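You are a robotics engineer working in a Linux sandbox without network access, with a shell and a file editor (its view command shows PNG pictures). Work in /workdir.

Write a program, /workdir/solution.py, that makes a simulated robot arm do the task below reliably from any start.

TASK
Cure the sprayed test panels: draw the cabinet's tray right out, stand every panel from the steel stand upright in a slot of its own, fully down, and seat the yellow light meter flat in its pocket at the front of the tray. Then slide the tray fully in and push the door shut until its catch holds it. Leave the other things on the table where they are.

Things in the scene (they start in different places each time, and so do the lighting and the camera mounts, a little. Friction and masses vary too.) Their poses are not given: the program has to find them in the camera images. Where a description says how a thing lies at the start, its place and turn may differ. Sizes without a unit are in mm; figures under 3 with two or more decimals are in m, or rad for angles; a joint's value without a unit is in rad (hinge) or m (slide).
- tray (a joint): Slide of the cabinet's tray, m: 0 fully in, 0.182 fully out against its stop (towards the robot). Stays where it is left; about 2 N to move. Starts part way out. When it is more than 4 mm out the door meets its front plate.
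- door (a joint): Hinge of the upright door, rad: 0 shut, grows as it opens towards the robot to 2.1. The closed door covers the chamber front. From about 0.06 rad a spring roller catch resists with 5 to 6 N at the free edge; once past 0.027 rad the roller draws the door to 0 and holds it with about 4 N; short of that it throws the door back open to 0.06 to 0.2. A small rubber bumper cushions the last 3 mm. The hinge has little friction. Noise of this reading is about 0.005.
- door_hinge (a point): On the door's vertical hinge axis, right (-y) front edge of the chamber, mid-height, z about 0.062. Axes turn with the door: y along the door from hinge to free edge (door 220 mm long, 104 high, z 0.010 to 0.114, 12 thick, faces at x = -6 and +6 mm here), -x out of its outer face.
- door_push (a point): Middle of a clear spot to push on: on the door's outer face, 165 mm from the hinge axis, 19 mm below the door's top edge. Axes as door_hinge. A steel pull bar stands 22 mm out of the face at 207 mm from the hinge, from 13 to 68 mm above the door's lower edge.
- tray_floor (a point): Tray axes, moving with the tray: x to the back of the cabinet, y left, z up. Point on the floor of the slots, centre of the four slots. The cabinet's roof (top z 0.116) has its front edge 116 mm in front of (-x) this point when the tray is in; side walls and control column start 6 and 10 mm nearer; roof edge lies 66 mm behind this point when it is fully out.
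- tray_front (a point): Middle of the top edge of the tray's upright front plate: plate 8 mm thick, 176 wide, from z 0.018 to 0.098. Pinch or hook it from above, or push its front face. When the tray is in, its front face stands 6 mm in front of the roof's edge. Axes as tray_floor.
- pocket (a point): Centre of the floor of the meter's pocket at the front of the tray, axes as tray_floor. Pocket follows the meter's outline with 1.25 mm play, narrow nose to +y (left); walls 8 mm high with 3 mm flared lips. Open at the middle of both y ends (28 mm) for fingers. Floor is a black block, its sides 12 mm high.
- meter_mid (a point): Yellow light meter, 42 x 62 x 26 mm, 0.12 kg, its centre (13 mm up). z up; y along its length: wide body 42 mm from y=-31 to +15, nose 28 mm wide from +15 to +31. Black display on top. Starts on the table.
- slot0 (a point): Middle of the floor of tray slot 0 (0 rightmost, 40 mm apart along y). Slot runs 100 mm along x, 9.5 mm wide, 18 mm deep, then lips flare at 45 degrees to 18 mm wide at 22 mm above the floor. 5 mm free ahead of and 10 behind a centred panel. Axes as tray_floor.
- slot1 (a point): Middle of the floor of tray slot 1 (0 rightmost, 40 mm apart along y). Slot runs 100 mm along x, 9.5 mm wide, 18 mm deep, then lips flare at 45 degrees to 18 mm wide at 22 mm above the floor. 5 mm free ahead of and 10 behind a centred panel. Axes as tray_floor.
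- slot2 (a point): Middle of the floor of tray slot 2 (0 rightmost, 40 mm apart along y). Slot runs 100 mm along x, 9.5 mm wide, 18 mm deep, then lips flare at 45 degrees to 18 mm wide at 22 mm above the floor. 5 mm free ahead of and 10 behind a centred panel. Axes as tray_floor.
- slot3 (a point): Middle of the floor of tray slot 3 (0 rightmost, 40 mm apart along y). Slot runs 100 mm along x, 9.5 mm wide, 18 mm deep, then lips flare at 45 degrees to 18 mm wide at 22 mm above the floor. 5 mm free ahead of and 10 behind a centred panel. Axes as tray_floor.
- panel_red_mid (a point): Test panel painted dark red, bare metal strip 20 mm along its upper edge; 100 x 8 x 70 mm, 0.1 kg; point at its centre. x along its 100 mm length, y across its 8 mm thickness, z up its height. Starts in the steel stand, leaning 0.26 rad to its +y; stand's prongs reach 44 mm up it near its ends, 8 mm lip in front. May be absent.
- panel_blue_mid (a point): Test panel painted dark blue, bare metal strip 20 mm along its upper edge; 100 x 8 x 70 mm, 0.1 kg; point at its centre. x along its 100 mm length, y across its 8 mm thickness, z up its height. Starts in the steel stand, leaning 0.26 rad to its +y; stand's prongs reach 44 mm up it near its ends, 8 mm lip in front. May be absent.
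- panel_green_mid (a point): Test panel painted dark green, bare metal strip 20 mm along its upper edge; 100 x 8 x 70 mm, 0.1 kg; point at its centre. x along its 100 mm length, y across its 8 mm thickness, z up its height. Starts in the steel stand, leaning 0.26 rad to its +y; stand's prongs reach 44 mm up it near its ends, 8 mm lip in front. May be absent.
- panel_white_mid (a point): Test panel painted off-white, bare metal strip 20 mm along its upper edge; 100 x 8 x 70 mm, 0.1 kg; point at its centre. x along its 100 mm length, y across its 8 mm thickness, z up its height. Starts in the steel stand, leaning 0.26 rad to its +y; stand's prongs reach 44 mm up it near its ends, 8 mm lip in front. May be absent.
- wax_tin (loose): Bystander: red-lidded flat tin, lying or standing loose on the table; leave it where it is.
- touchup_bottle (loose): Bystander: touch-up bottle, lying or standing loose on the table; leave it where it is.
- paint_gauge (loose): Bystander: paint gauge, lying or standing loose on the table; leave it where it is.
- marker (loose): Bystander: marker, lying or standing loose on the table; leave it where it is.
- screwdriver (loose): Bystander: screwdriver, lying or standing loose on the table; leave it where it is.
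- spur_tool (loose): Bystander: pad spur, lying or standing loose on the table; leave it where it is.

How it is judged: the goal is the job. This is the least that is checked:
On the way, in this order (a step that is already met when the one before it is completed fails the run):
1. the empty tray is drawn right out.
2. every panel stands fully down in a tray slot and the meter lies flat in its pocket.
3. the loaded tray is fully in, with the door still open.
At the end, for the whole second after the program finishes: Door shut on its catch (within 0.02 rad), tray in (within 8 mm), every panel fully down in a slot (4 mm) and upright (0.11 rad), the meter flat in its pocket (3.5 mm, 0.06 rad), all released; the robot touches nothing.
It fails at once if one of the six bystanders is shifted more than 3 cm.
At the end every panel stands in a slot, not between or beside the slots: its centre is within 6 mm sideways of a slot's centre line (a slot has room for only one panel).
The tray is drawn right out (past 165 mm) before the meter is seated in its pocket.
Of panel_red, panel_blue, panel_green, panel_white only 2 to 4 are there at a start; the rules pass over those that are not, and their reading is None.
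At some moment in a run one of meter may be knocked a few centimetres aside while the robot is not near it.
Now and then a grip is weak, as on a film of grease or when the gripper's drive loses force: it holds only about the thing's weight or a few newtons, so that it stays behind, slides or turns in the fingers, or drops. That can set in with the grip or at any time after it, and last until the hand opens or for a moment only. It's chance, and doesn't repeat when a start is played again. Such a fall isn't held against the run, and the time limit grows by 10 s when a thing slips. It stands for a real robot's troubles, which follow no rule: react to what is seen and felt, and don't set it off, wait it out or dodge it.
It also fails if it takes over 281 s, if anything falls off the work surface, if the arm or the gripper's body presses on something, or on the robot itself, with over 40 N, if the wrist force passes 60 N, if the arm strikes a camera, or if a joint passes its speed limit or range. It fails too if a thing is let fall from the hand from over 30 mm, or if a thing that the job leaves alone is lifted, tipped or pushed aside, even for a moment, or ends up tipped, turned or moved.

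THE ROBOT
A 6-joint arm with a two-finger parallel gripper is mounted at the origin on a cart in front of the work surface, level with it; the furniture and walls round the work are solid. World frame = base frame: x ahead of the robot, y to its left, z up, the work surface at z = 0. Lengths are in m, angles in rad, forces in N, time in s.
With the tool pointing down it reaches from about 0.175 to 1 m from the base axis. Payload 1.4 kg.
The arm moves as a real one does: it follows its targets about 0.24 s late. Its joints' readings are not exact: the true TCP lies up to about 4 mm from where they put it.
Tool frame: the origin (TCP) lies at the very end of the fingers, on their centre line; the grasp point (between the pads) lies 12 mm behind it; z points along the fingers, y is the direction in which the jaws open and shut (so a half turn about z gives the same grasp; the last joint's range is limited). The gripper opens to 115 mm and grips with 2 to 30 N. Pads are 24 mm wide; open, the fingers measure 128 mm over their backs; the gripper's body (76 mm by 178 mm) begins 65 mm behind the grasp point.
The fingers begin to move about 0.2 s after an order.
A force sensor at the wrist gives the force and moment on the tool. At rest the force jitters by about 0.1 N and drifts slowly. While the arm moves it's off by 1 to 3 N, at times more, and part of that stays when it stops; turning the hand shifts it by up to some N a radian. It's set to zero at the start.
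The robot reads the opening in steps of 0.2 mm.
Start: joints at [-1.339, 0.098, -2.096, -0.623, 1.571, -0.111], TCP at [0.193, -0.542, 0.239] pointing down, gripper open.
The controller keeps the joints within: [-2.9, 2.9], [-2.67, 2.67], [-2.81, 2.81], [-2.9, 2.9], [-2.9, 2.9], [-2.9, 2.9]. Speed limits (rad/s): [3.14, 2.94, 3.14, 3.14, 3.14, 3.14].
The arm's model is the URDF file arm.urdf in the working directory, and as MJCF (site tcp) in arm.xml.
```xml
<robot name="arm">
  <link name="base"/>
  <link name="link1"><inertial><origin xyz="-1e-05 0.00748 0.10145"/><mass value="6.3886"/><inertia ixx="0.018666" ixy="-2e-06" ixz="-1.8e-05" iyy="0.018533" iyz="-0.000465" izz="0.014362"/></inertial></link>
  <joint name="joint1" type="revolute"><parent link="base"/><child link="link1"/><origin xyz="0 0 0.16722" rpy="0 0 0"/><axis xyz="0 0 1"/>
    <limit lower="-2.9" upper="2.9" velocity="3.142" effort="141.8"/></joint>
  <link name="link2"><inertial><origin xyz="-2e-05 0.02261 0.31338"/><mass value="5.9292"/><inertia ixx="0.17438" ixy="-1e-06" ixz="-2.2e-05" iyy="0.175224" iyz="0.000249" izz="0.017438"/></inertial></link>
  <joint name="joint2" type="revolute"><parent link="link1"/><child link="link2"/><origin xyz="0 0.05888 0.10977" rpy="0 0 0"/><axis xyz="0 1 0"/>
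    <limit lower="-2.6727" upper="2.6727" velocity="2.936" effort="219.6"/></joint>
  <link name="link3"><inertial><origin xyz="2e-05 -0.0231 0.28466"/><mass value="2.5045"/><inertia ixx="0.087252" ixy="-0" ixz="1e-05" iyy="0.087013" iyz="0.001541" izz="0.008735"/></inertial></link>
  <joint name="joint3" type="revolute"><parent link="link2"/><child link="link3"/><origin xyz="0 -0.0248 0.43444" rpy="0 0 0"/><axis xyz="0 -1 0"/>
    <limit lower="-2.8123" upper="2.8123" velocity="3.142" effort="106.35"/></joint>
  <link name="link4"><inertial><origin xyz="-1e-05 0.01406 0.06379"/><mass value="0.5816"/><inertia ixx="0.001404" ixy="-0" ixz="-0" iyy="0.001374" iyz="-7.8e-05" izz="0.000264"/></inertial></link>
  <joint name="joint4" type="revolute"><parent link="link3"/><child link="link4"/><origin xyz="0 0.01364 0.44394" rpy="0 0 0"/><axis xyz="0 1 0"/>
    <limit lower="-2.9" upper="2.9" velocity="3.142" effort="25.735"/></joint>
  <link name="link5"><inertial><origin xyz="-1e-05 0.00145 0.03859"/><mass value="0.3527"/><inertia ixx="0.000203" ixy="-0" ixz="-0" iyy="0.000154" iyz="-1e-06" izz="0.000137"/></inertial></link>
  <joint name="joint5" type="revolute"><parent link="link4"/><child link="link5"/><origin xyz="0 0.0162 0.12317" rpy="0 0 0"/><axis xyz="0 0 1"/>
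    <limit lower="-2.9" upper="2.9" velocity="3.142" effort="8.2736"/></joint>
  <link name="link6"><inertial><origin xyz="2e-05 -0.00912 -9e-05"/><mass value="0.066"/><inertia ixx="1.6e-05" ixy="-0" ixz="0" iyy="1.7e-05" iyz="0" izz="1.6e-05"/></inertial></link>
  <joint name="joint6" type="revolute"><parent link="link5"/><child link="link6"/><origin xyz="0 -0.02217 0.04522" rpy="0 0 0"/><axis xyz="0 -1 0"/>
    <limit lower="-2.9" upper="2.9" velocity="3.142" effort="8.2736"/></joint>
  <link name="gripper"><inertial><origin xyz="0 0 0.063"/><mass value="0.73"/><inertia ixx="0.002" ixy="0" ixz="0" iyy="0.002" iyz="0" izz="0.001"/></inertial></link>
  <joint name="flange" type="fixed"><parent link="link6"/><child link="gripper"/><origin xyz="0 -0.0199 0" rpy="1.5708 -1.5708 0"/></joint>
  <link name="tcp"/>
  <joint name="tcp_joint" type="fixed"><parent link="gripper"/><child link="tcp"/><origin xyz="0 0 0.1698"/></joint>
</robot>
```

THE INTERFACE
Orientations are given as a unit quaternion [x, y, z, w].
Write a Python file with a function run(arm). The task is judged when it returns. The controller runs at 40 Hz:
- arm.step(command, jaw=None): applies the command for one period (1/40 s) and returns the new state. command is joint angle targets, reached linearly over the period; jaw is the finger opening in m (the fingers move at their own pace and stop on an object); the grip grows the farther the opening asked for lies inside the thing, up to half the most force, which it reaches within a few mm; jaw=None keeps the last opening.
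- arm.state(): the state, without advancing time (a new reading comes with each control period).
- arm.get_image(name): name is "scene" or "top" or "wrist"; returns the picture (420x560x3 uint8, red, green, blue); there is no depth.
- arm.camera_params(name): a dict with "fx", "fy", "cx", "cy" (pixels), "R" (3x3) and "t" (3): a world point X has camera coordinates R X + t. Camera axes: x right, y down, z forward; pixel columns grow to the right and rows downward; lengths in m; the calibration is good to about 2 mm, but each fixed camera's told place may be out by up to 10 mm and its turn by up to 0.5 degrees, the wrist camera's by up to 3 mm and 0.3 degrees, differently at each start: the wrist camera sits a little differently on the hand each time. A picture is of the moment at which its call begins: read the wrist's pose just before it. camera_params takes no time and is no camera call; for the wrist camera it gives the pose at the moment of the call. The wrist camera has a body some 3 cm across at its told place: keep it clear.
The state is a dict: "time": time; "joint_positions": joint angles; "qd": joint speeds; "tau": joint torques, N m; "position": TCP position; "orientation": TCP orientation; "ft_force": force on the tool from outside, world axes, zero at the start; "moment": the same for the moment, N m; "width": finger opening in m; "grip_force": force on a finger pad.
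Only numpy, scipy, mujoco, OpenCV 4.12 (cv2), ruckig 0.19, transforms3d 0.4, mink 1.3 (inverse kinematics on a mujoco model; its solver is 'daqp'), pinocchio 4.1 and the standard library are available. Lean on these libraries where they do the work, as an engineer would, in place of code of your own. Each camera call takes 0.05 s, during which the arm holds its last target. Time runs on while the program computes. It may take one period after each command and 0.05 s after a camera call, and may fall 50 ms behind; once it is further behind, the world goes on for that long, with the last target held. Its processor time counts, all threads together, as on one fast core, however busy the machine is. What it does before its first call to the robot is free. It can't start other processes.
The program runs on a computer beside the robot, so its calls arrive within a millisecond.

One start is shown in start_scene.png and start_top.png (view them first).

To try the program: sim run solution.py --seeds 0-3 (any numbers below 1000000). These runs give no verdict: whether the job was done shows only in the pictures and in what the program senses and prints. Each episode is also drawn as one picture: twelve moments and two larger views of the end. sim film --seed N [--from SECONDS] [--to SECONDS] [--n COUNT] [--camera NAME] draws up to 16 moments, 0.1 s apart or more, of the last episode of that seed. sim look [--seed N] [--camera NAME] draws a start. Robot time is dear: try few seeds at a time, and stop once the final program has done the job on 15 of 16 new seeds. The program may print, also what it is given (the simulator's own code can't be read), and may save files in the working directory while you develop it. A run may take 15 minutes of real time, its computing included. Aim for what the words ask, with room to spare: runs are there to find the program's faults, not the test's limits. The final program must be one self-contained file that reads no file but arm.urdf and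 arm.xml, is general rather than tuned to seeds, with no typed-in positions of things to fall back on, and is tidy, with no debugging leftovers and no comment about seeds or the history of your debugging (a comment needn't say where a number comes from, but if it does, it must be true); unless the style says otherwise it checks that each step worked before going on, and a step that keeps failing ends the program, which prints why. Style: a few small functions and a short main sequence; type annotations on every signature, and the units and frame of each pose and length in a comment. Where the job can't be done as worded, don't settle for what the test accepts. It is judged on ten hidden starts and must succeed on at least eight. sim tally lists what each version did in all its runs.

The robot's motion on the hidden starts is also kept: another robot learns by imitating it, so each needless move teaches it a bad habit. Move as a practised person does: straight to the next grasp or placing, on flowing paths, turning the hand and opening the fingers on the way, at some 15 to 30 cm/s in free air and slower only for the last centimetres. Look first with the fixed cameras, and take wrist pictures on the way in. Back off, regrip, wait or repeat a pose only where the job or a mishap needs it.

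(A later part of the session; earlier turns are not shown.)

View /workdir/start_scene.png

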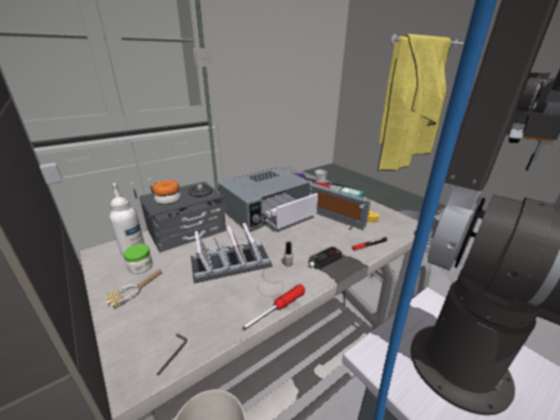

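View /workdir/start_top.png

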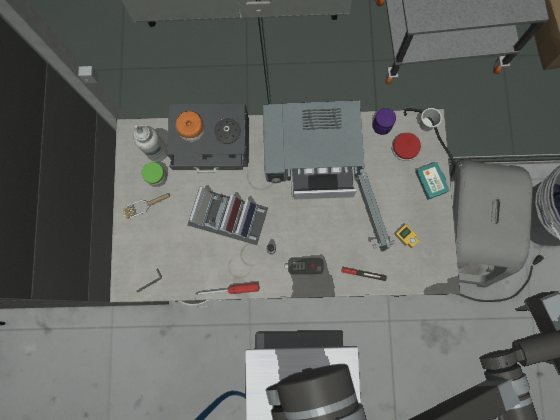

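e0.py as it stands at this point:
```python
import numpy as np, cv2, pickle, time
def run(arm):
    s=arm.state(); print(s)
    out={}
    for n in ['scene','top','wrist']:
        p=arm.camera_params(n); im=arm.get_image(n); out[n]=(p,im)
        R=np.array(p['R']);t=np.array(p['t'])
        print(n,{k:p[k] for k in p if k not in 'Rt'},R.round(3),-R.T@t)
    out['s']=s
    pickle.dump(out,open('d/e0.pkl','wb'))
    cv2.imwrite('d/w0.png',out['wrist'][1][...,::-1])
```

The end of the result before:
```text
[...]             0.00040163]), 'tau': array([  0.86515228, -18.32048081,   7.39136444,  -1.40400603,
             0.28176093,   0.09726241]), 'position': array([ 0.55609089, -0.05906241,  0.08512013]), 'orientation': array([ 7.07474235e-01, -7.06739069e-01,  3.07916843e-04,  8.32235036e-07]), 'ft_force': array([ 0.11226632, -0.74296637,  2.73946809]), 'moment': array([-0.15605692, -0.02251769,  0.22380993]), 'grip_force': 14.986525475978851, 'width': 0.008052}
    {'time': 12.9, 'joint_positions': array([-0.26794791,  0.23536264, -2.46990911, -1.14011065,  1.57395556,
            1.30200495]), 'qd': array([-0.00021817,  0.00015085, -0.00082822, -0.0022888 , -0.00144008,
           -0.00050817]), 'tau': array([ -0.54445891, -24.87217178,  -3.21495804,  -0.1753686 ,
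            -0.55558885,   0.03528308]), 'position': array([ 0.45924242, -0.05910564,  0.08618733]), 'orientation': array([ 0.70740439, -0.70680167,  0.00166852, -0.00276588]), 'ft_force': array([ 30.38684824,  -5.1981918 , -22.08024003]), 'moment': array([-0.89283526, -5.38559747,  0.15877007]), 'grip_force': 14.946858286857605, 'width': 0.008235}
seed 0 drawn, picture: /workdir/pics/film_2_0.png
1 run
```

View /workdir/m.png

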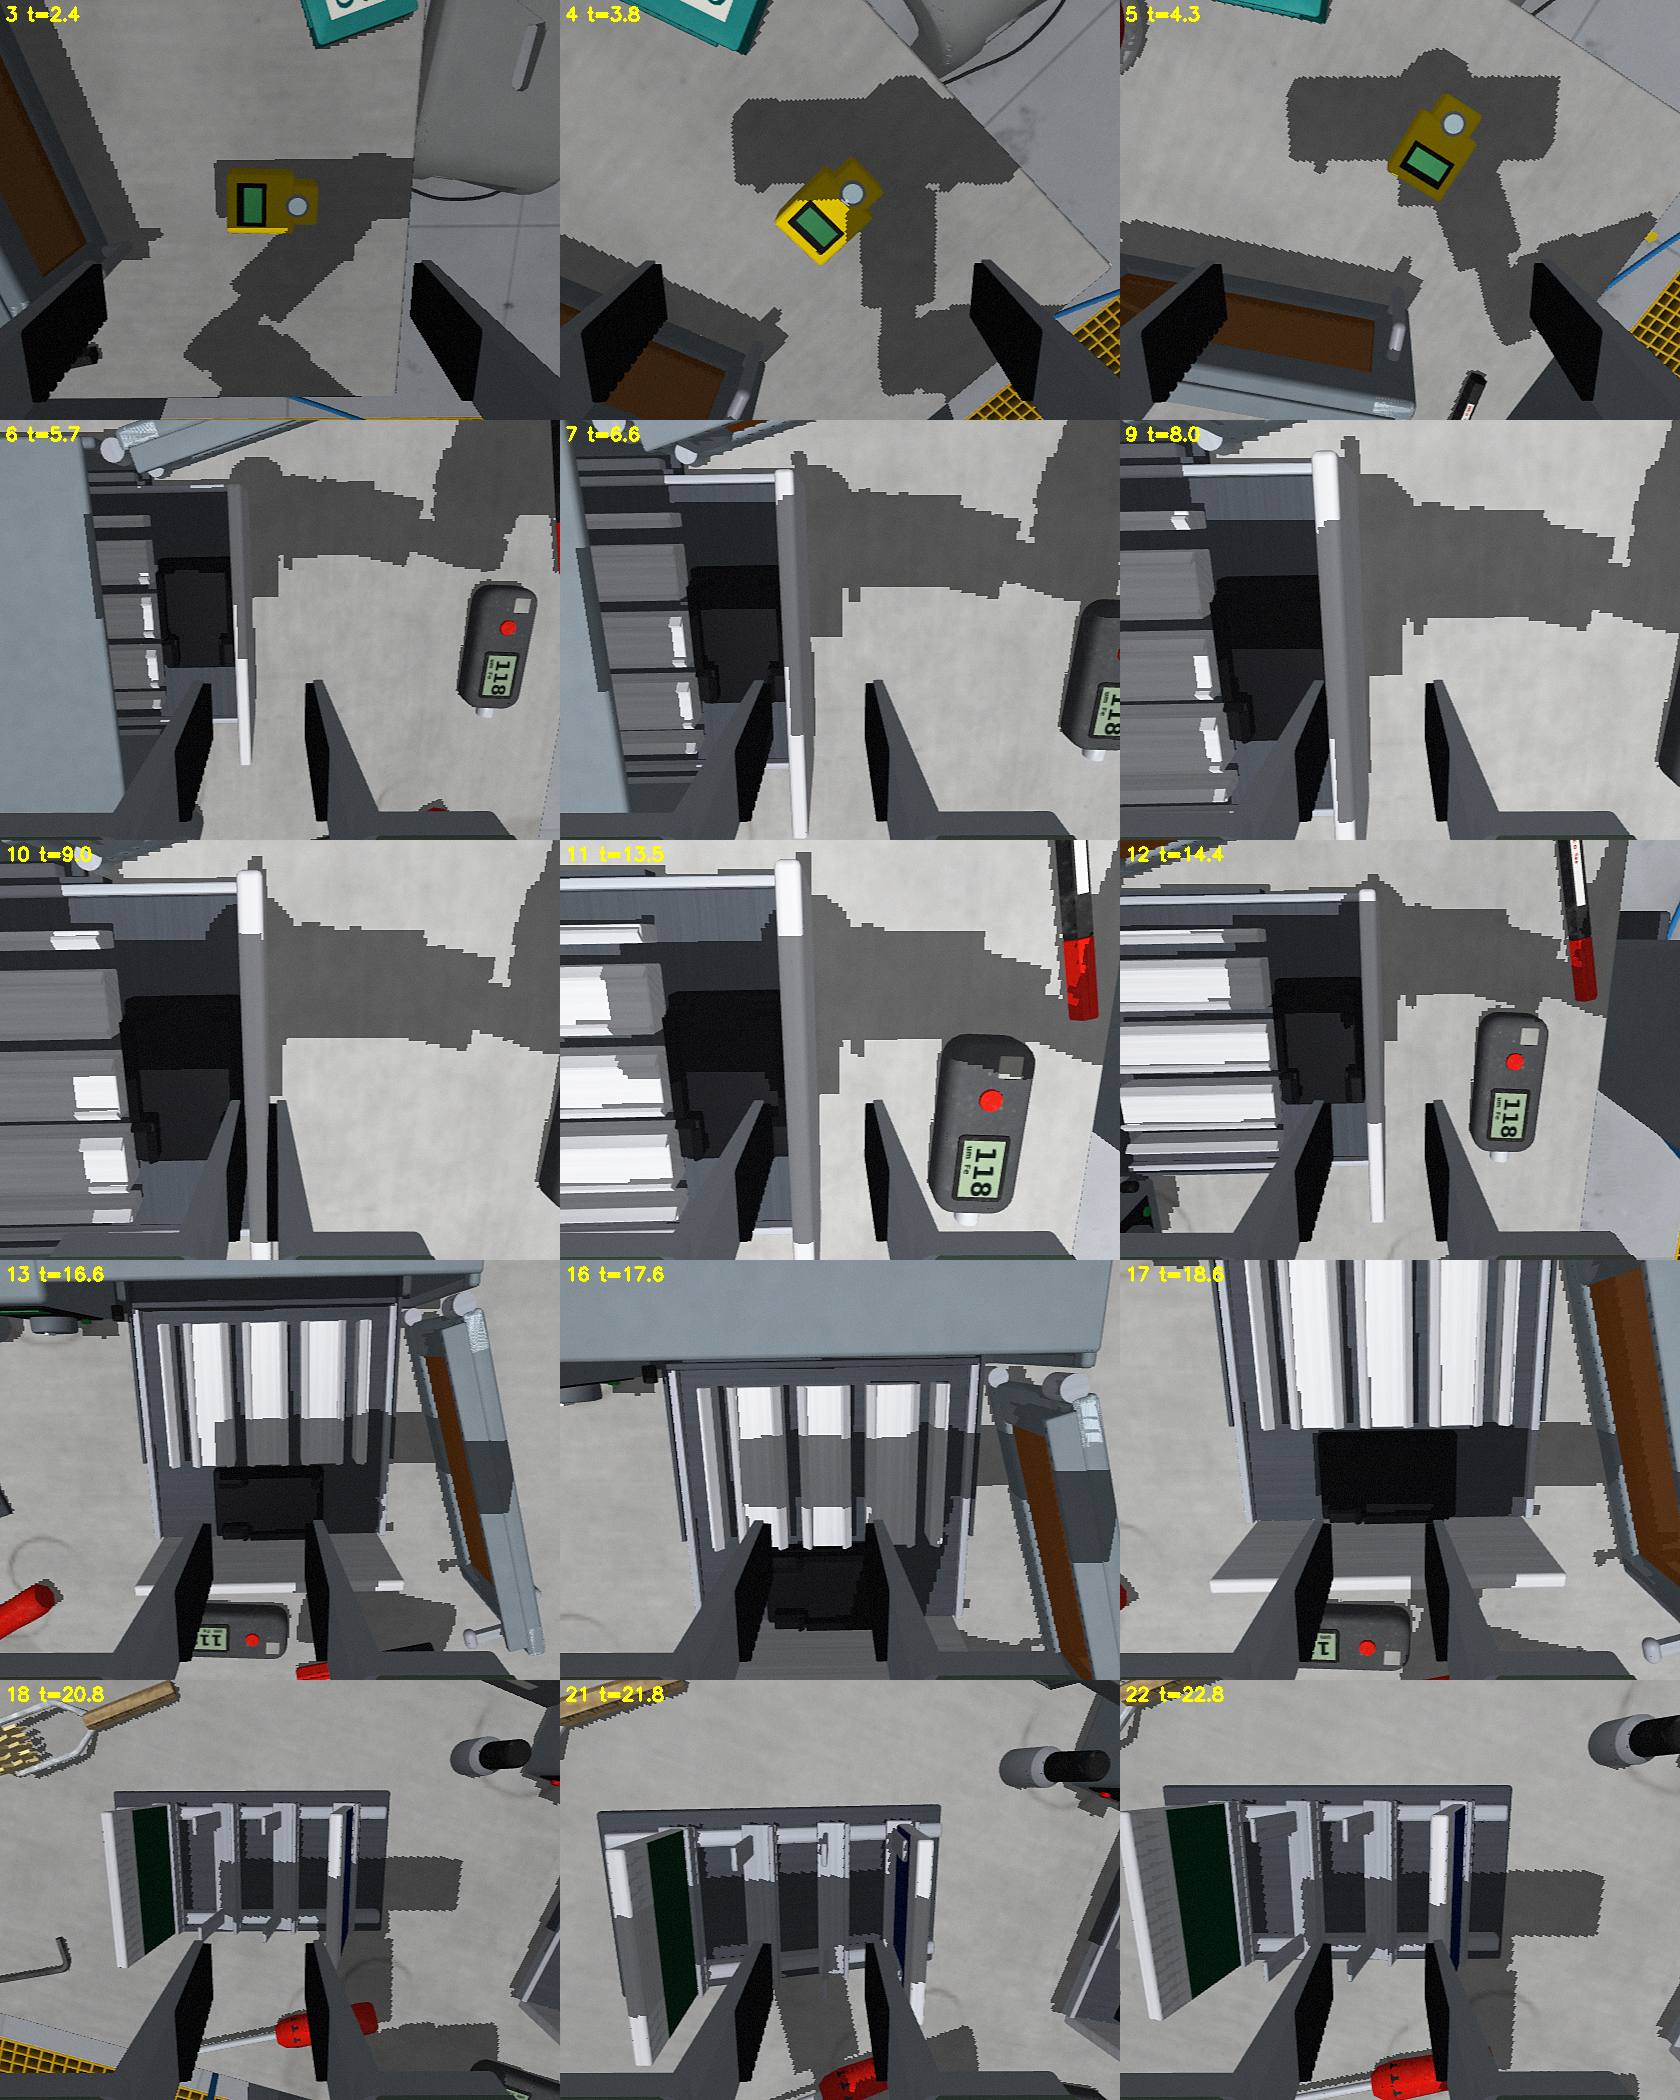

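```bash
cd /workdir; python -c "
import pickle,numpy as np
from scipy.spatial.transform import Rotation as Ro
np.set_printoptions(precision=4,suppress=True,linewidth=200)
pics,log=pickle.load(open('d/e1.pkl','rb'))
for n,p,im,s in pics:
  if n!='wrist':continue
  Rt=Ro.from_quat(s['orientation']).as_matrix();R=np.array(p['R']);c=-R.T@p['t']
  print(round(s['time'],2),s['position'],Rt.T@(c-s['position']),Ro.from_matrix(Rt.T@R.T).as_rotvec(),s['ft_force'])
for p,q,j,s in log:
  if 8<s['time']<13.6 and (int(s['time']*40+.5)%3==0 or 11.9<s['time']<12.7): print(round(s['time'],3),p[:3],s['position'],s['ft_force'],s['width'],round(s['grip_force'],1))
"
```

View /workdir/pics/film_2_0.png

```text
0.1 [ 0.1932 -0.5415  0.2384] [ 0.0687  0.0071 -0.1504] [-0.2034 -0.2045  1.5613] [-0.0001 -0.0834  0.0325]
2.4 [ 0.4695 -0.3504  0.1603] [ 0.0687  0.0071 -0.1504] [-0.2034 -0.2045  1.5613] [-0.9595 -0.1033 -0.4365]
3.75 [ 0.4702 -0.3502  0.1305] [ 0.0687  0.0071 -0.1504] [-0.2034 -0.2045  1.5613] [-0.3892  0.1969 -0.3909]
4.35 [ 0.4793 -0.3045  0.155 ] [ 0.0687  0.0071 -0.1504] [-0.2034 -0.2045  1.5613] [-0.017  -1.2029 -1.5293]
5.67 [ 0.5556 -0.0604  0.2003] [ 0.0687  0.0071 -0.1504] [-0.2034 -0.2045  1.5613] [ 0.3136 -0.0797  0.0039]
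6.62 [ 0.5569 -0.0593  0.1327] [ 0.0687  0.0071 -0.1504] [-0.2034 -0.2045  1.5613] [-0.1374  0.0977  0.2059]
7.97 [ 0.5562 -0.059   0.0857] [ 0.0687  0.0071 -0.1504] [-0.2034 -0.2045  1.5613] [1.2487 0.134  0.7235]
9.03 [ 0.5561 -0.0591  0.0851] [ 0.0687  0.0071 -0.1504] [-0.2034 -0.2045  1.5613] [ 0.1123 -0.743   2.7395]
13.47 [ 0.4532 -0.058   0.0832] [ 0.0687  0.0071 -0.1504] [-0.2034 -0.2045  1.5613] [-0.2146 -0.0901 -0.0179]
14.43 [ 0.4552 -0.0587  0.1572] [ 0.0687  0.0071 -0.1504] [-0.2034 -0.2045  1.5613] [ 0.0845 -0.0894 -0.2333]
16.55 [ 0.5358 -0.0591  0.2   ] [ 0.0687  0.0071 -0.1504] [-0.2034 -0.2045  1.5613] [-0.8051 -0.0449 -0.0534]
17.6 [ 0.5739 -0.0591  0.1426] [ 0.0687  0.0071 -0.1504] [-0.2034 -0.2045  1.5613] [-0.9554 -0.3322 -0.5643]
18.55 [ 0.4976 -0.059   0.1396] [ 0.0687  0.0071 -0.1504] [-0.2034 -0.2045  1.5613] [-0.7414 -0.1095  0.377 ]
20.77 [0.5    0.2692 0.1999] [ 0.0687  0.0071 -0.1504] [-0.2034 -0.2045  1.5613] [-0.7292 -0.4093  0.0426]
21.82 [0.5006 0.2897 0.1325] [ 0.0687  0.0071 -0.1504] [-0.2034 -0.2045  1.5613] [-0.3666 -0.1683  0.0235]
22.77 [0.5    0.251  0.1297] [ 0.0687  0.0071 -0.1504] [-0.2034 -0.2045  1.5613] [-0.6867 -0.3443 -0.1869]
8.1 [ 0.556 -0.059  0.085] [ 0.5562 -0.059   0.0854] [1.7168 0.3734 1.037 ] 0.034953 0.6
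8.175 [ 0.556 -0.059  0.085] [ 0.5562 -0.059   0.0853] [1.6976 0.318  1.058 ] 0.034953 0.7
8.25 [ 0.556 -0.059  0.085] [ 0.5562 -0.059   0.0853] [ 3.8175  0.1346 -0.1073] 0.033855 1.5
8.325 [ 0.556 -0.059  0.085] [ 0.5562 -0.059   0.0852] [ 2.2646 -0.9705  1.4111] 0.025254 0.9
8.4 [ 0.556 -0.059  0.085] [ 0.5562 -0.0591  0.0852] [ 2.3692 -1.1378  0.8986] 0.013908 1.0
8.475 [ 0.556 -0.059  0.085] [ 0.5561 -0.0591  0.0851] [ 1.8391 -0.6415  1.0142] 0.008418 0.9
8.55 [ 0.556 -0.059  0.085] [ 0.5561 -0.0591  0.0851] [ 0.0929 -0.545   2.6422] 0.008052 15.0
8.625 [ 0.556 -0.059  0.085] [ 0.5561 -0.0591  0.0851] [ 0.1967 -0.6002  2.6622] 0.008052 15.0
8.7 [ 0.556 -0.059  0.085] [ 0.5561 -0.0591  0.0851] [ 0.2152 -0.5315  2.6545] 0.008052 15.0
8.775 [ 0.556 -0.059  0.085] [ 0.5561 -0.0591  0.0851] [ 0.3029 -0.5806  2.6336] 0.008052 15.0
8.85 [ 0.556 -0.059  0.085] [ 0.5561 -0.0591  0.0851] [ 0.1926 -0.5529  2.6393] 0.008052 15.0
8.925 [ 0.556 -0.059  0.085] [ 0.5561 -0.0591  0.0851] [ 0.1388 -0.5684  2.7628] 0.008052 15.0
9.0 [ 0.556 -0.059  0.085] [ 0.5561 -0.0591  0.0851] [ 0.105  -0.6832  2.6807] 0.008052 15.0
9.15 [ 0.5549 -0.059   0.085 ] [ 0.5561 -0.0591  0.0851] [ 0.2451 -1.001   2.8498] 0.008052 15.0
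9.225 [ 0.5491 -0.059   0.085 ] [ 0.5561 -0.0591  0.0851] [ 2.4039 -1.6493  2.7453] 0.008052 15.0
9.3 [ 0.5381 -0.059   0.085 ] [ 0.5555 -0.0591  0.0851] [ 3.159  -2.8625  3.9566] 0.008052 15.0
9.375 [ 0.5243 -0.059   0.085 ] [ 0.552  -0.0591  0.0851] [ 3.6991 -2.4859  5.1478] 0.008052 15.0
9.45 [ 0.5115 -0.059   0.085 ] [ 0.5446 -0.0592  0.0851] [ 3.5998 -3.4545  6.0537] 0.008052 15.0
9.525 [ 0.5031 -0.059   0.085 ] [ 0.5343 -0.0594  0.0851] [ 2.9306 -4.0932  4.9936] 0.008052 15.0
9.6 [ 0.5001 -0.059   0.085 ] [ 0.5233 -0.0595  0.085 ] [ 3.3089 -6.1256  5.9775] 0.008052 15.0
9.675 [ 0.4996 -0.059   0.085 ] [ 0.5138 -0.0597  0.085 ] [ 2.2811 -7.0848  5.0187] 0.008052 15.0
9.75 [ 0.4984 -0.059   0.085 ] [ 0.5074 -0.0598  0.085 ] [ 1.7608 -7.3216  3.3529] 0.008052 15.0
9.825 [ 0.4972 -0.059   0.085 ] [ 0.5034 -0.0598  0.085 ] [ 2.4253 -6.7042  3.0159] 0.008052 15.0
9.9 [ 0.496 -0.059  0.085] [ 0.5009 -0.0599  0.085 ] [ 1.8626 -6.4398  3.2028] 0.008052 15.0
9.975 [ 0.4948 -0.059   0.085 ] [ 0.499  -0.0599  0.085 ] [ 1.7671 -6.7963  3.4862] 0.008052 15.0
10.05 [ 0.4936 -0.059   0.085 ] [ 0.4974 -0.0599  0.085 ] [ 2.1087 -6.5825  3.3395] 0.008052 15.0
10.125 [ 0.4924 -0.059   0.085 ] [ 0.496 -0.06   0.085] [ 2.5575 -6.7004  3.3417] 0.008052 15.0
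10.2 [ 0.4912 -0.059   0.085 ] [ 0.4946 -0.06    0.085 ] [ 2.2863 -7.0252  3.3024] 0.008052 15.0
10.275 [ 0.49  -0.059  0.085] [ 0.4933 -0.06    0.085 ] [ 2.1884 -7.6756  3.4739] 0.008052 15.0
10.35 [ 0.4888 -0.059   0.085 ] [ 0.4921 -0.06    0.085 ] [ 2.3886 -7.7513  3.3165] 0.008052 15.0
10.425 [ 0.4876 -0.059   0.085 ] [ 0.4909 -0.06    0.085 ] [ 2.5487 -7.3926  3.4993] 0.008052 15.0
10.5 [ 0.4864 -0.059   0.085 ] [ 0.4897 -0.0601  0.085 ] [ 2.4677 -7.4713  3.5786] 0.008052 15.0
10.575 [ 0.4852 -0.059   0.085 ] [ 0.4884 -0.0601  0.085 ] [ 2.2889 -7.7171  3.5221] 0.008052 15.0
10.65 [ 0.484 -0.059  0.085] [ 0.4872 -0.0601  0.085 ] [ 2.6614 -7.9624  3.5667] 0.008052 15.0
10.725 [ 0.4828 -0.059   0.085 ] [ 0.486  -0.0601  0.085 ] [ 2.5463 -8.0053  3.4825] 0.008052 15.0
10.8 [ 0.4816 -0.059   0.085 ] [ 0.4848 -0.0601  0.085 ] [ 2.0967 -8.2093  3.3697] 0.008052 15.0
10.875 [ 0.4804 -0.059   0.085 ] [ 0.4836 -0.0602  0.085 ] [ 2.209  -8.0675  3.2965] 0.008052 15.0
10.95 [ 0.4792 -0.059   0.085 ] [ 0.4824 -0.0602  0.085 ] [ 2.6284 -8.1731  2.9537] 0.008052 15.0
11.025 [ 0.478 -0.059  0.085] [ 0.4812 -0.0602  0.085 ] [ 2.5303 -8.3665  3.0744] 0.008052 15.0
11.1 [ 0.4768 -0.059   0.085 ] [ 0.48   -0.0602  0.085 ] [ 2.3443 -8.6799  2.7432] 0.008052 15.0
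11.175 [ 0.4756 -0.059   0.085 ] [ 0.4788 -0.0602  0.085 ] [ 1.9231 -8.3723  2.6549] 0.008052 15.0
11.25 [ 0.4744 -0.059   0.085 ] [ 0.4776 -0.0603  0.085 ] [ 2.2441 -8.4446  2.8452] 0.008052 15.0
11.325 [ 0.4732 -0.059   0.085 ] [ 0.4764 -0.0603  0.085 ] [ 1.8616 -8.768   2.6883] 0.008052 15.0
11.4 [ 0.472 -0.059  0.085] [ 0.4752 -0.0603  0.085 ] [ 2.2644 -8.7677  2.707 ] 0.008052 15.0
11.475 [ 0.4708 -0.059   0.085 ] [ 0.474  -0.0603  0.085 ] [ 2.4491 -8.7727  2.088 ] 0.008052 15.0
11.55 [ 0.4696 -0.059   0.085 ] [ 0.4728 -0.0603  0.085 ] [ 2.4344 -8.6882  2.6893] 0.008052 15.0
11.625 [ 0.4684 -0.059   0.085 ] [ 0.4716 -0.0603  0.085 ] [ 2.2138 -8.9777  2.9937] 0.008052 15.0
11.7 [ 0.4672 -0.059   0.085 ] [ 0.4704 -0.0604  0.085 ] [ 2.3375 -9.2017  2.7476] 0.008052 15.0
11.775 [ 0.466 -0.059  0.085] [ 0.4692 -0.0604  0.085 ] [ 2.5069 -9.2957  2.7757] 0.008052 15.0
11.85 [ 0.4648 -0.059   0.085 ] [ 0.4679 -0.0604  0.085 ] [ 2.3984 -9.4533  2.6333] 0.008052 15.0
11.925 [ 0.4636 -0.059   0.085 ] [ 0.4667 -0.0604  0.085 ] [ 2.8386 -9.501   2.5783] 0.008052 15.0
11.95 [ 0.4632 -0.059   0.085 ] [ 0.4663 -0.0604  0.085 ] [ 3.1092 -9.4688  2.2597] 0.008052 15.0
11.975 [ 0.4628 -0.059   0.085 ] [ 0.4659 -0.0604  0.085 ] [ 2.7373 -9.603   2.2641] 0.008052 15.0
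12.0 [ 0.4624 -0.059   0.085 ] [ 0.4655 -0.0604  0.085 ] [ 2.6525 -9.6261  2.1642] 0.008052 15.0
12.025 [ 0.462 -0.059  0.085] [ 0.4651 -0.0604  0.085 ] [ 2.5104 -9.8011  2.1213] 0.008052 15.0
12.05 [ 0.4616 -0.059   0.085 ] [ 0.4647 -0.0605  0.085 ] [ 2.4125 -9.4502  2.0157] 0.008052 15.0
12.075 [ 0.4612 -0.059   0.085 ] [ 0.4643 -0.0605  0.085 ] [ 2.6137 -9.3655  2.2221] 0.008052 15.0
12.1 [ 0.4608 -0.059   0.085 ] [ 0.4639 -0.0605  0.085 ] [ 2.4633 -9.5745  2.1898] 0.008052 15.0
12.125 [ 0.4604 -0.059   0.085 ] [ 0.4635 -0.0605  0.085 ] [ 2.737  -9.7155  2.3522] 0.008052 15.0
12.15 [ 0.46  -0.059  0.085] [ 0.4631 -0.0605  0.085 ] [ 2.8431 -9.6776  2.2612] 0.008052 15.0
12.175 [ 0.4596 -0.059   0.085 ] [ 0.4627 -0.0605  0.0849] [ 2.5442 -9.6887  2.0461] 0.008052 15.0
12.2 [ 0.4592 -0.059   0.085 ] [ 0.4623 -0.0605  0.0849] [ 2.5267 -9.7787  2.4725] 0.008052 15.0
12.225 [ 0.4588 -0.059   0.085 ] [ 0.4619 -0.0605  0.0849] [ 2.3768 -9.5902  2.3935] 0.008052 15.0
12.25 [ 0.4584 -0.059   0.085 ] [ 0.4615 -0.0605  0.0849] [ 2.403  -9.3119  2.3041] 0.008052 15.0
12.275 [ 0.458 -0.059  0.085] [ 0.4611 -0.0605  0.0849] [ 2.1575 -9.3488  2.1793] 0.008052 15.0
12.3 [ 0.4576 -0.059   0.085 ] [ 0.4607 -0.0605  0.0849] [ 2.1762 -9.5034  2.1022] 0.008052 15.0
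12.325 [ 0.4572 -0.059   0.085 ] [ 0.4603 -0.0605  0.0849] [ 2.2715 -9.393   2.2672] 0.008052 15.0
12.35 [ 0.4568 -0.059   0.085 ] [ 0.4599 -0.0605  0.0849] [ 2.4688 -9.4618  2.2469] 0.008052 15.0
12.375 [ 0.4564 -0.059   0.085 ] [ 0.4595 -0.0605  0.0849] [ 2.2198 -9.6384  2.1577] 0.008052 15.0
12.4 [ 0.456 -0.059  0.085] [ 0.4594 -0.0605  0.085 ] [ 14.8904 -11.4296 -12.2393] 0.008052 14.9
12.425 [ 0.456 -0.059  0.085] [ 0.4594 -0.0604  0.0852] [ 21.2185 -11.7062 -19.2856] 0.008052 14.9
12.45 [ 0.456 -0.059  0.085] [ 0.4593 -0.0603  0.0852] [ 21.6242 -10.6145 -19.0867] 0.008052 14.9
12.475 [ 0.456 -0.059  0.085] [ 0.4593 -0.0601  0.0853] [ 23.143   -9.683  -19.4746] 0.008052 14.9
12.5 [ 0.456 -0.059  0.085] [ 0.4593 -0.06    0.0854] [ 23.9485  -8.9136 -19.3347] 0.008052 14.9
12.525 [ 0.456 -0.059  0.085] [ 0.4593 -0.0599  0.0854] [ 25.6736  -8.8534 -21.2289] 0.008052 14.9
12.55 [ 0.456 -0.059  0.085] [ 0.4593 -0.0598  0.0855] [ 26.4506  -7.9542 -20.8514] 0.008052 14.9
12.575 [ 0.456 -0.059  0.085] [ 0.4593 -0.0597  0.0856] [ 26.9251  -7.1169 -20.551 ] 0.008052 14.9
12.6 [ 0.456 -0.059  0.085] [ 0.4593 -0.0595  0.0857] [ 27.1924  -6.185  -19.5237] 0.008052 15.0
12.625 [ 0.456 -0.059  0.085] [ 0.4593 -0.0594  0.0858] [ 28.0733  -6.6658 -21.3207] 0.008052 14.8
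12.65 [ 0.456 -0.059  0.085] [ 0.4593 -0.0594  0.0859] [ 27.849   -5.5532 -19.6042] 0.008052 15.0
12.675 [ 0.456 -0.059  0.085] [ 0.4593 -0.0593  0.086 ] [ 28.5087  -5.6925 -21.1841] 0.008052 14.9
12.75 [ 0.456 -0.059  0.085] [ 0.4593 -0.0592  0.0861] [ 29.8374  -5.3052 -21.8305] 0.008052 14.9
12.825 [ 0.456 -0.059  0.085] [ 0.4593 -0.0591  0.0862] [ 30.3634  -4.9954 -22.2125] 0.008052 14.9
12.9 [ 0.456 -0.059  0.085] [ 0.4592 -0.0591  0.0862] [ 30.3868  -5.1982 -22.0802] 0.008235 14.9
12.975 [ 0.456 -0.059  0.085] [ 0.4592 -0.0591  0.0862] [ 30.429   -5.391  -22.0577] 0.008235 14.9
13.05 [ 0.456 -0.059  0.085] [ 0.4592 -0.0591  0.0862] [ 30.4078  -5.563  -22.0586] 0.008235 14.9
13.125 [ 0.456 -0.059  0.085] [ 0.4588 -0.0591  0.0861] [ 7.2163 -0.8037  1.4988] 0.009516 3.6
13.2 [ 0.456 -0.059  0.085] [ 0.4552 -0.0584  0.084 ] [-0.1322  0.0856 -0.0013] 0.018117 0.0
13.275 [ 0.456 -0.059  0.085] [ 0.4532 -0.0579  0.083 ] [-0.2906 -0.0136 -0.6669] 0.029097 0.0
13.35 [ 0.456 -0.059  0.085] [ 0.453  -0.0579  0.083 ] [ 0.1784 -0.2682  0.0664] 0.033855 0.0
13.425 [ 0.456 -0.059  0.085] [ 0.4532 -0.058   0.0832] [-0.0299 -0.0089  0.0408] 0.03477 0.0
13.575 [ 0.456  -0.059   0.0862] [ 0.4533 -0.0581  0.0833] [-0.0842 -0.0931 -0.1158] 0.034953 0.0
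```

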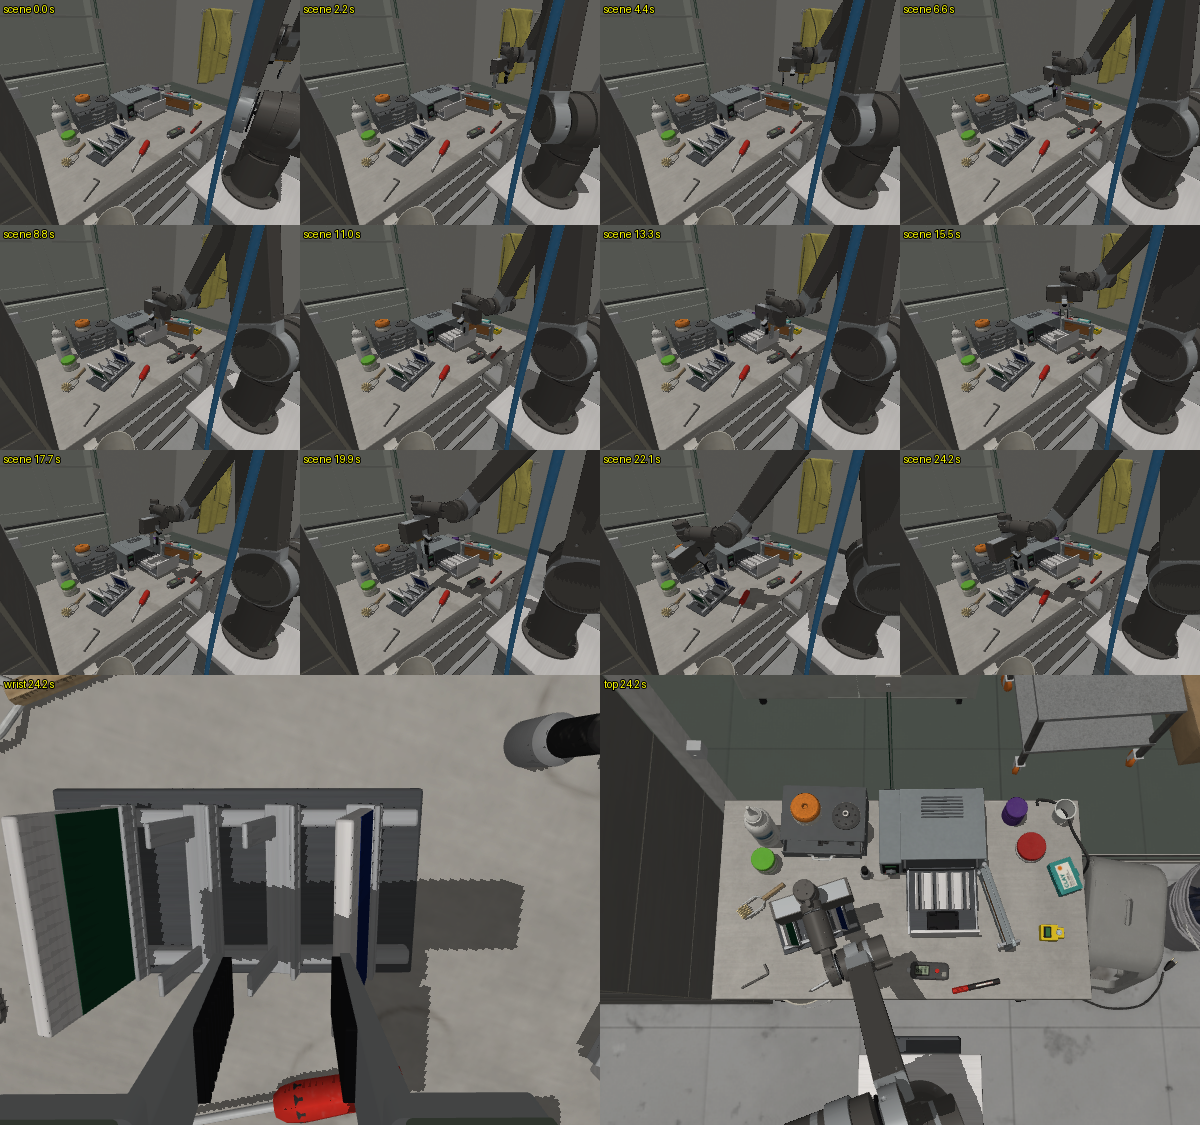

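```bash
cd /workdir; cat > e0.py <<'E'
import numpy as np, pickle, os
def run(arm):
    pics=[]
    for n in ['top','scene','wrist']:
        s=arm.state();p=arm.camera_params(n); pics.append((n,p,arm.get_image(n),s))
    k=int(pics[0][1]['t'][0]*1e7)%100000
    print(k); pickle.dump((pics,[]),open(f'd/s_{k}.pkl','wb'))
E
sim run e0.py --seeds 0-23 > o.txt; grep -A3 "ran" o.txt | grep -v peaks | tr -d '\n' | head -c 1500
python - <<'E'
import re,os
t=open('o.txt').read()
for s,k in re.findall(r'seed (\d+): ran.*?printed:\s+(\d+)',t,re.S): os.rename(f'd/s_{k}.pkl',f'd/s{s}.pkl')
import pickle,cv2,numpy as np
from scipy.spatial.transform import Rotation as Ro
np.set_printoptions(precision=4,suppress=True,linewidth=200)
ims=[]
for i in range(24):
    pics,_=pickle.load(open(f'd/s{i}.pkl','rb'))
    im=cv2.resize(pics[0][2][80:320,90:480,::-1],None,fx=1.25,fy=1.25,interpolation=cv2.INTER_CUBIC);cv2.putText(im,str(i),(5,20),0,.6,(0,255,255),2);ims.append(im)
    n,p,im,s=pics[2]
    Rt=Ro.from_quat(s['orientation']).as_matrix();R=np.array(p['R']);c=-R.T@p['t']
    print(i,s['position'],Rt.T@(c-s['position']),Ro.from_matrix(Rt.T@R.T).as_rotvec(),np.array([p[k] for k in('fx','cx','cy')]),np.array([pics[0][1][k] for k in('fx','cx','cy')]))
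cv2.imwrite('m.png',np.vstack([np.hstack(ims[i:i+4]) for i in range(0,24,4)]))
E
```

View /workdir/m.png

```text
seed 0: ran (1.45 s)  printed:    49658seed 1: ran (1.45 s)  printed:    99173seed 2: ran (1.45 s)  printed:    71833seed 3: ran (1.45 s)  printed:    21657seed 4: ran (1.45 s)  printed:    8896seed 5: ran (1.45 s)  printed:    62671seed 6: ran (1.45 s)  printed:    50398seed 7: ran (1.45 s)  printed:    24407seed 8: ran (1.45 s)  printed:    71182seed 9: ran (1.45 s)  printed:    74283seed 10: ran (1.45 s)  printed:    63042seed 11: ran (1.45 s)  printed:    26071seed 12: ran (1.45 s)  printed:    1659seed 13: ran (1.45 s)  printed:    14979seed 14: ran (1.45 s)  printed:    71829seed 15: ran (1.45 s)  printed:    8790seed 16: ran (1.45 s)  printed:    28952seed 17: ran (1.45 s)  printed:    73542seed 18: ran (1.45 s)  printed:    78824seed 19: ran (1.45 s)  printed:    61526seed 20: ran (1.45 s)  printed:    21892seed 21: ran (1.45 s)  printed:    14188seed 22: ran (1.45 s)  printed:    33596seed 23: ran (1.45 s)  printed:    118790 [ 0.1932 -0.5415  0.2384] [ 0.0687  0.0071 -0.1504] [-0.2034 -0.2045  1.5613] [429.7192 275.0415 209.4954] [516.8587 279.648  209.6265]
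1 [ 0.1932 -0.5415  0.2384] [ 0.0687  0.0071 -0.1504] [-0.2034 -0.2045  1.5613] [429.7192 275.0415 209.4954] [516.8587 279.648  209.6265]
2 [ 0.1932 -0.5415  0.2384] [ 0.0687  0.0071 -0.1504] [-0.2034 -0.2045  1.5613] [429.7192 275.0415 209.4954] [516.8587 279.648  209.6265]
3 [ 0.1932 -0.5415  0.2384] [ 0.0687  0.0071 -0.1504] [-0.2034 -0.2045  1.5613] [429.7192 275.0415 209.4954] [516.8587 279.648  209.6265]
4 [ 0.1932 -0.5415  0.2384] [ 0.0687  0.0071 -0.1504] [-0.2034 -0.2045  1.5613] [429.7192 275.0415 209.4954] [516.8587 279.648  209.6265]
5 [ 0.1932 -0.5415  0.2384] [ 0.0687  0.0071 -0.1504] [-0.2034 -0.2045  1.5613] [429.7192 275.0415 209.4954] [516.8587 279.648  209.6265]
6 [ 0.1933 -0.5415  0.2384] [ 0.0687  0.0071 -0.1504] [-0.2034 -0.2045  1.5613] [429.7192 275.0415 209.4954] [516.8587 279.648  209.6265]
7 [ 0.1932 -0.5415  0.2384] [ 0.0687  0.0071 -0.1504] [-0.2034 -0.2045  1.5613] [429.7192 275.0415 209.4954] [516.8587 279.648  209.6265]
8 [ 0.1932 -0.5415  0.2384] [ 0.0687  0.0071 -0.1504] [-0.2034 -0.2045  1.5613] [429.7192 275.0415 209.4954] [516.8587 279.648  209.6265]
9 [ 0.1932 -0.5415  0.2384] [ 0.0687  0.0071 -0.1504] [-0.2034 -0.2045  1.5613] [429.7192 275.0415 209.4954] [516.8587 279.648  209.6265]
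10 [ 0.1932 -0.5415  0.2384] [ 0.0687  0.0071 -0.1504] [-0.2034 -0.2045  1.5613] [429.7192 275.0415 209.4954] [516.8587 279.648  209.6265]
11 [ 0.1933 -0.5415  0.2384] [ 0.0687  0.0071 -0.1504] [-0.2034 -0.2045  1.5613] [429.7192 275.0415 209.4954] [516.8587 279.648  209.6265]
12 [ 0.1932 -0.5415  0.2384] [ 0.0687  0.0071 -0.1504] [-0.2034 -0.2045  1.5613] [429.7192 275.0415 209.4954] [516.8587 279.648  209.6265]
13 [ 0.1933 -0.5415  0.2384] [ 0.0687  0.0071 -0.1504] [-0.2034 -0.2045  1.5613] [429.7192 275.0415 209.4954] [516.8587 279.648  209.6265]
14 [ 0.1932 -0.5415  0.2384] [ 0.0687  0.0071 -0.1504] [-0.2034 -0.2045  1.5613] [429.7192 275.0415 209.4954] [516.8587 279.648  209.6265]
15 [ 0.1932 -0.5415  0.2384] [ 0.0687  0.0071 -0.1504] [-0.2034 -0.2045  1.5613] [429.7192 275.0415 209.4954] [516.8587 279.648  209.6265]
16 [ 0.1932 -0.5415  0.2384] [ 0.0687  0.0071 -0.1504] [-0.2034 -0.2045  1.5613] [429.7192 275.0415 209.4954] [516.8587 279.648  209.6265]
17 [ 0.1932 -0.5415  0.2384] [ 0.0687  0.0071 -0.1504] [-0.2034 -0.2045  1.5613] [429.7192 275.0415 209.4954] [516.8587 279.648  209.6265]
18 [ 0.1932 -0.5415  0.2384] [ 0.0687  0.0071 -0.1504] [-0.2034 -0.2045  1.5613] [429.7192 275.0415 209.4954] [516.8587 279.648  209.6265]
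19 [ 0.1932 -0.5415  0.2384] [ 0.0687  0.0071 -0.1504] [-0.2034 -0.2045  1.5613] [429.7192 275.0415 209.4954] [516.8587 279.648  209.6265]
20 [ 0.1932 -0.5415  0.2384] [ 0.0687  0.0071 -0.1504] [-0.2034 -0.2045  1.5613] [429.7192 275.0415 209.4954] [516.8587 279.648  209.6265]
21 [ 0.1933 -0.5415  0.2384] [ 0.0687  0.0071 -0.1504] [-0.2034 -0.2045  1.5613] [429.7192 275.0415 209.4954] [516.8587 279.648  209.6265]
22 [ 0.1933 -0.5415  0.2384] [ 0.0687  0.0071 -0.1504] [-0.2034 -0.2045  1.5613] [429.7192 275.0415 209.4954] [516.8587 279.648  209.6265]
23 [ 0.1932 -0.5415  0.2384] [ 0.0687  0.0071 -0.1504] [-0.2034 -0.2045  1.5613] [429.7192 275.0415 209.4954] [516.8587 279.648  209.6265]
```

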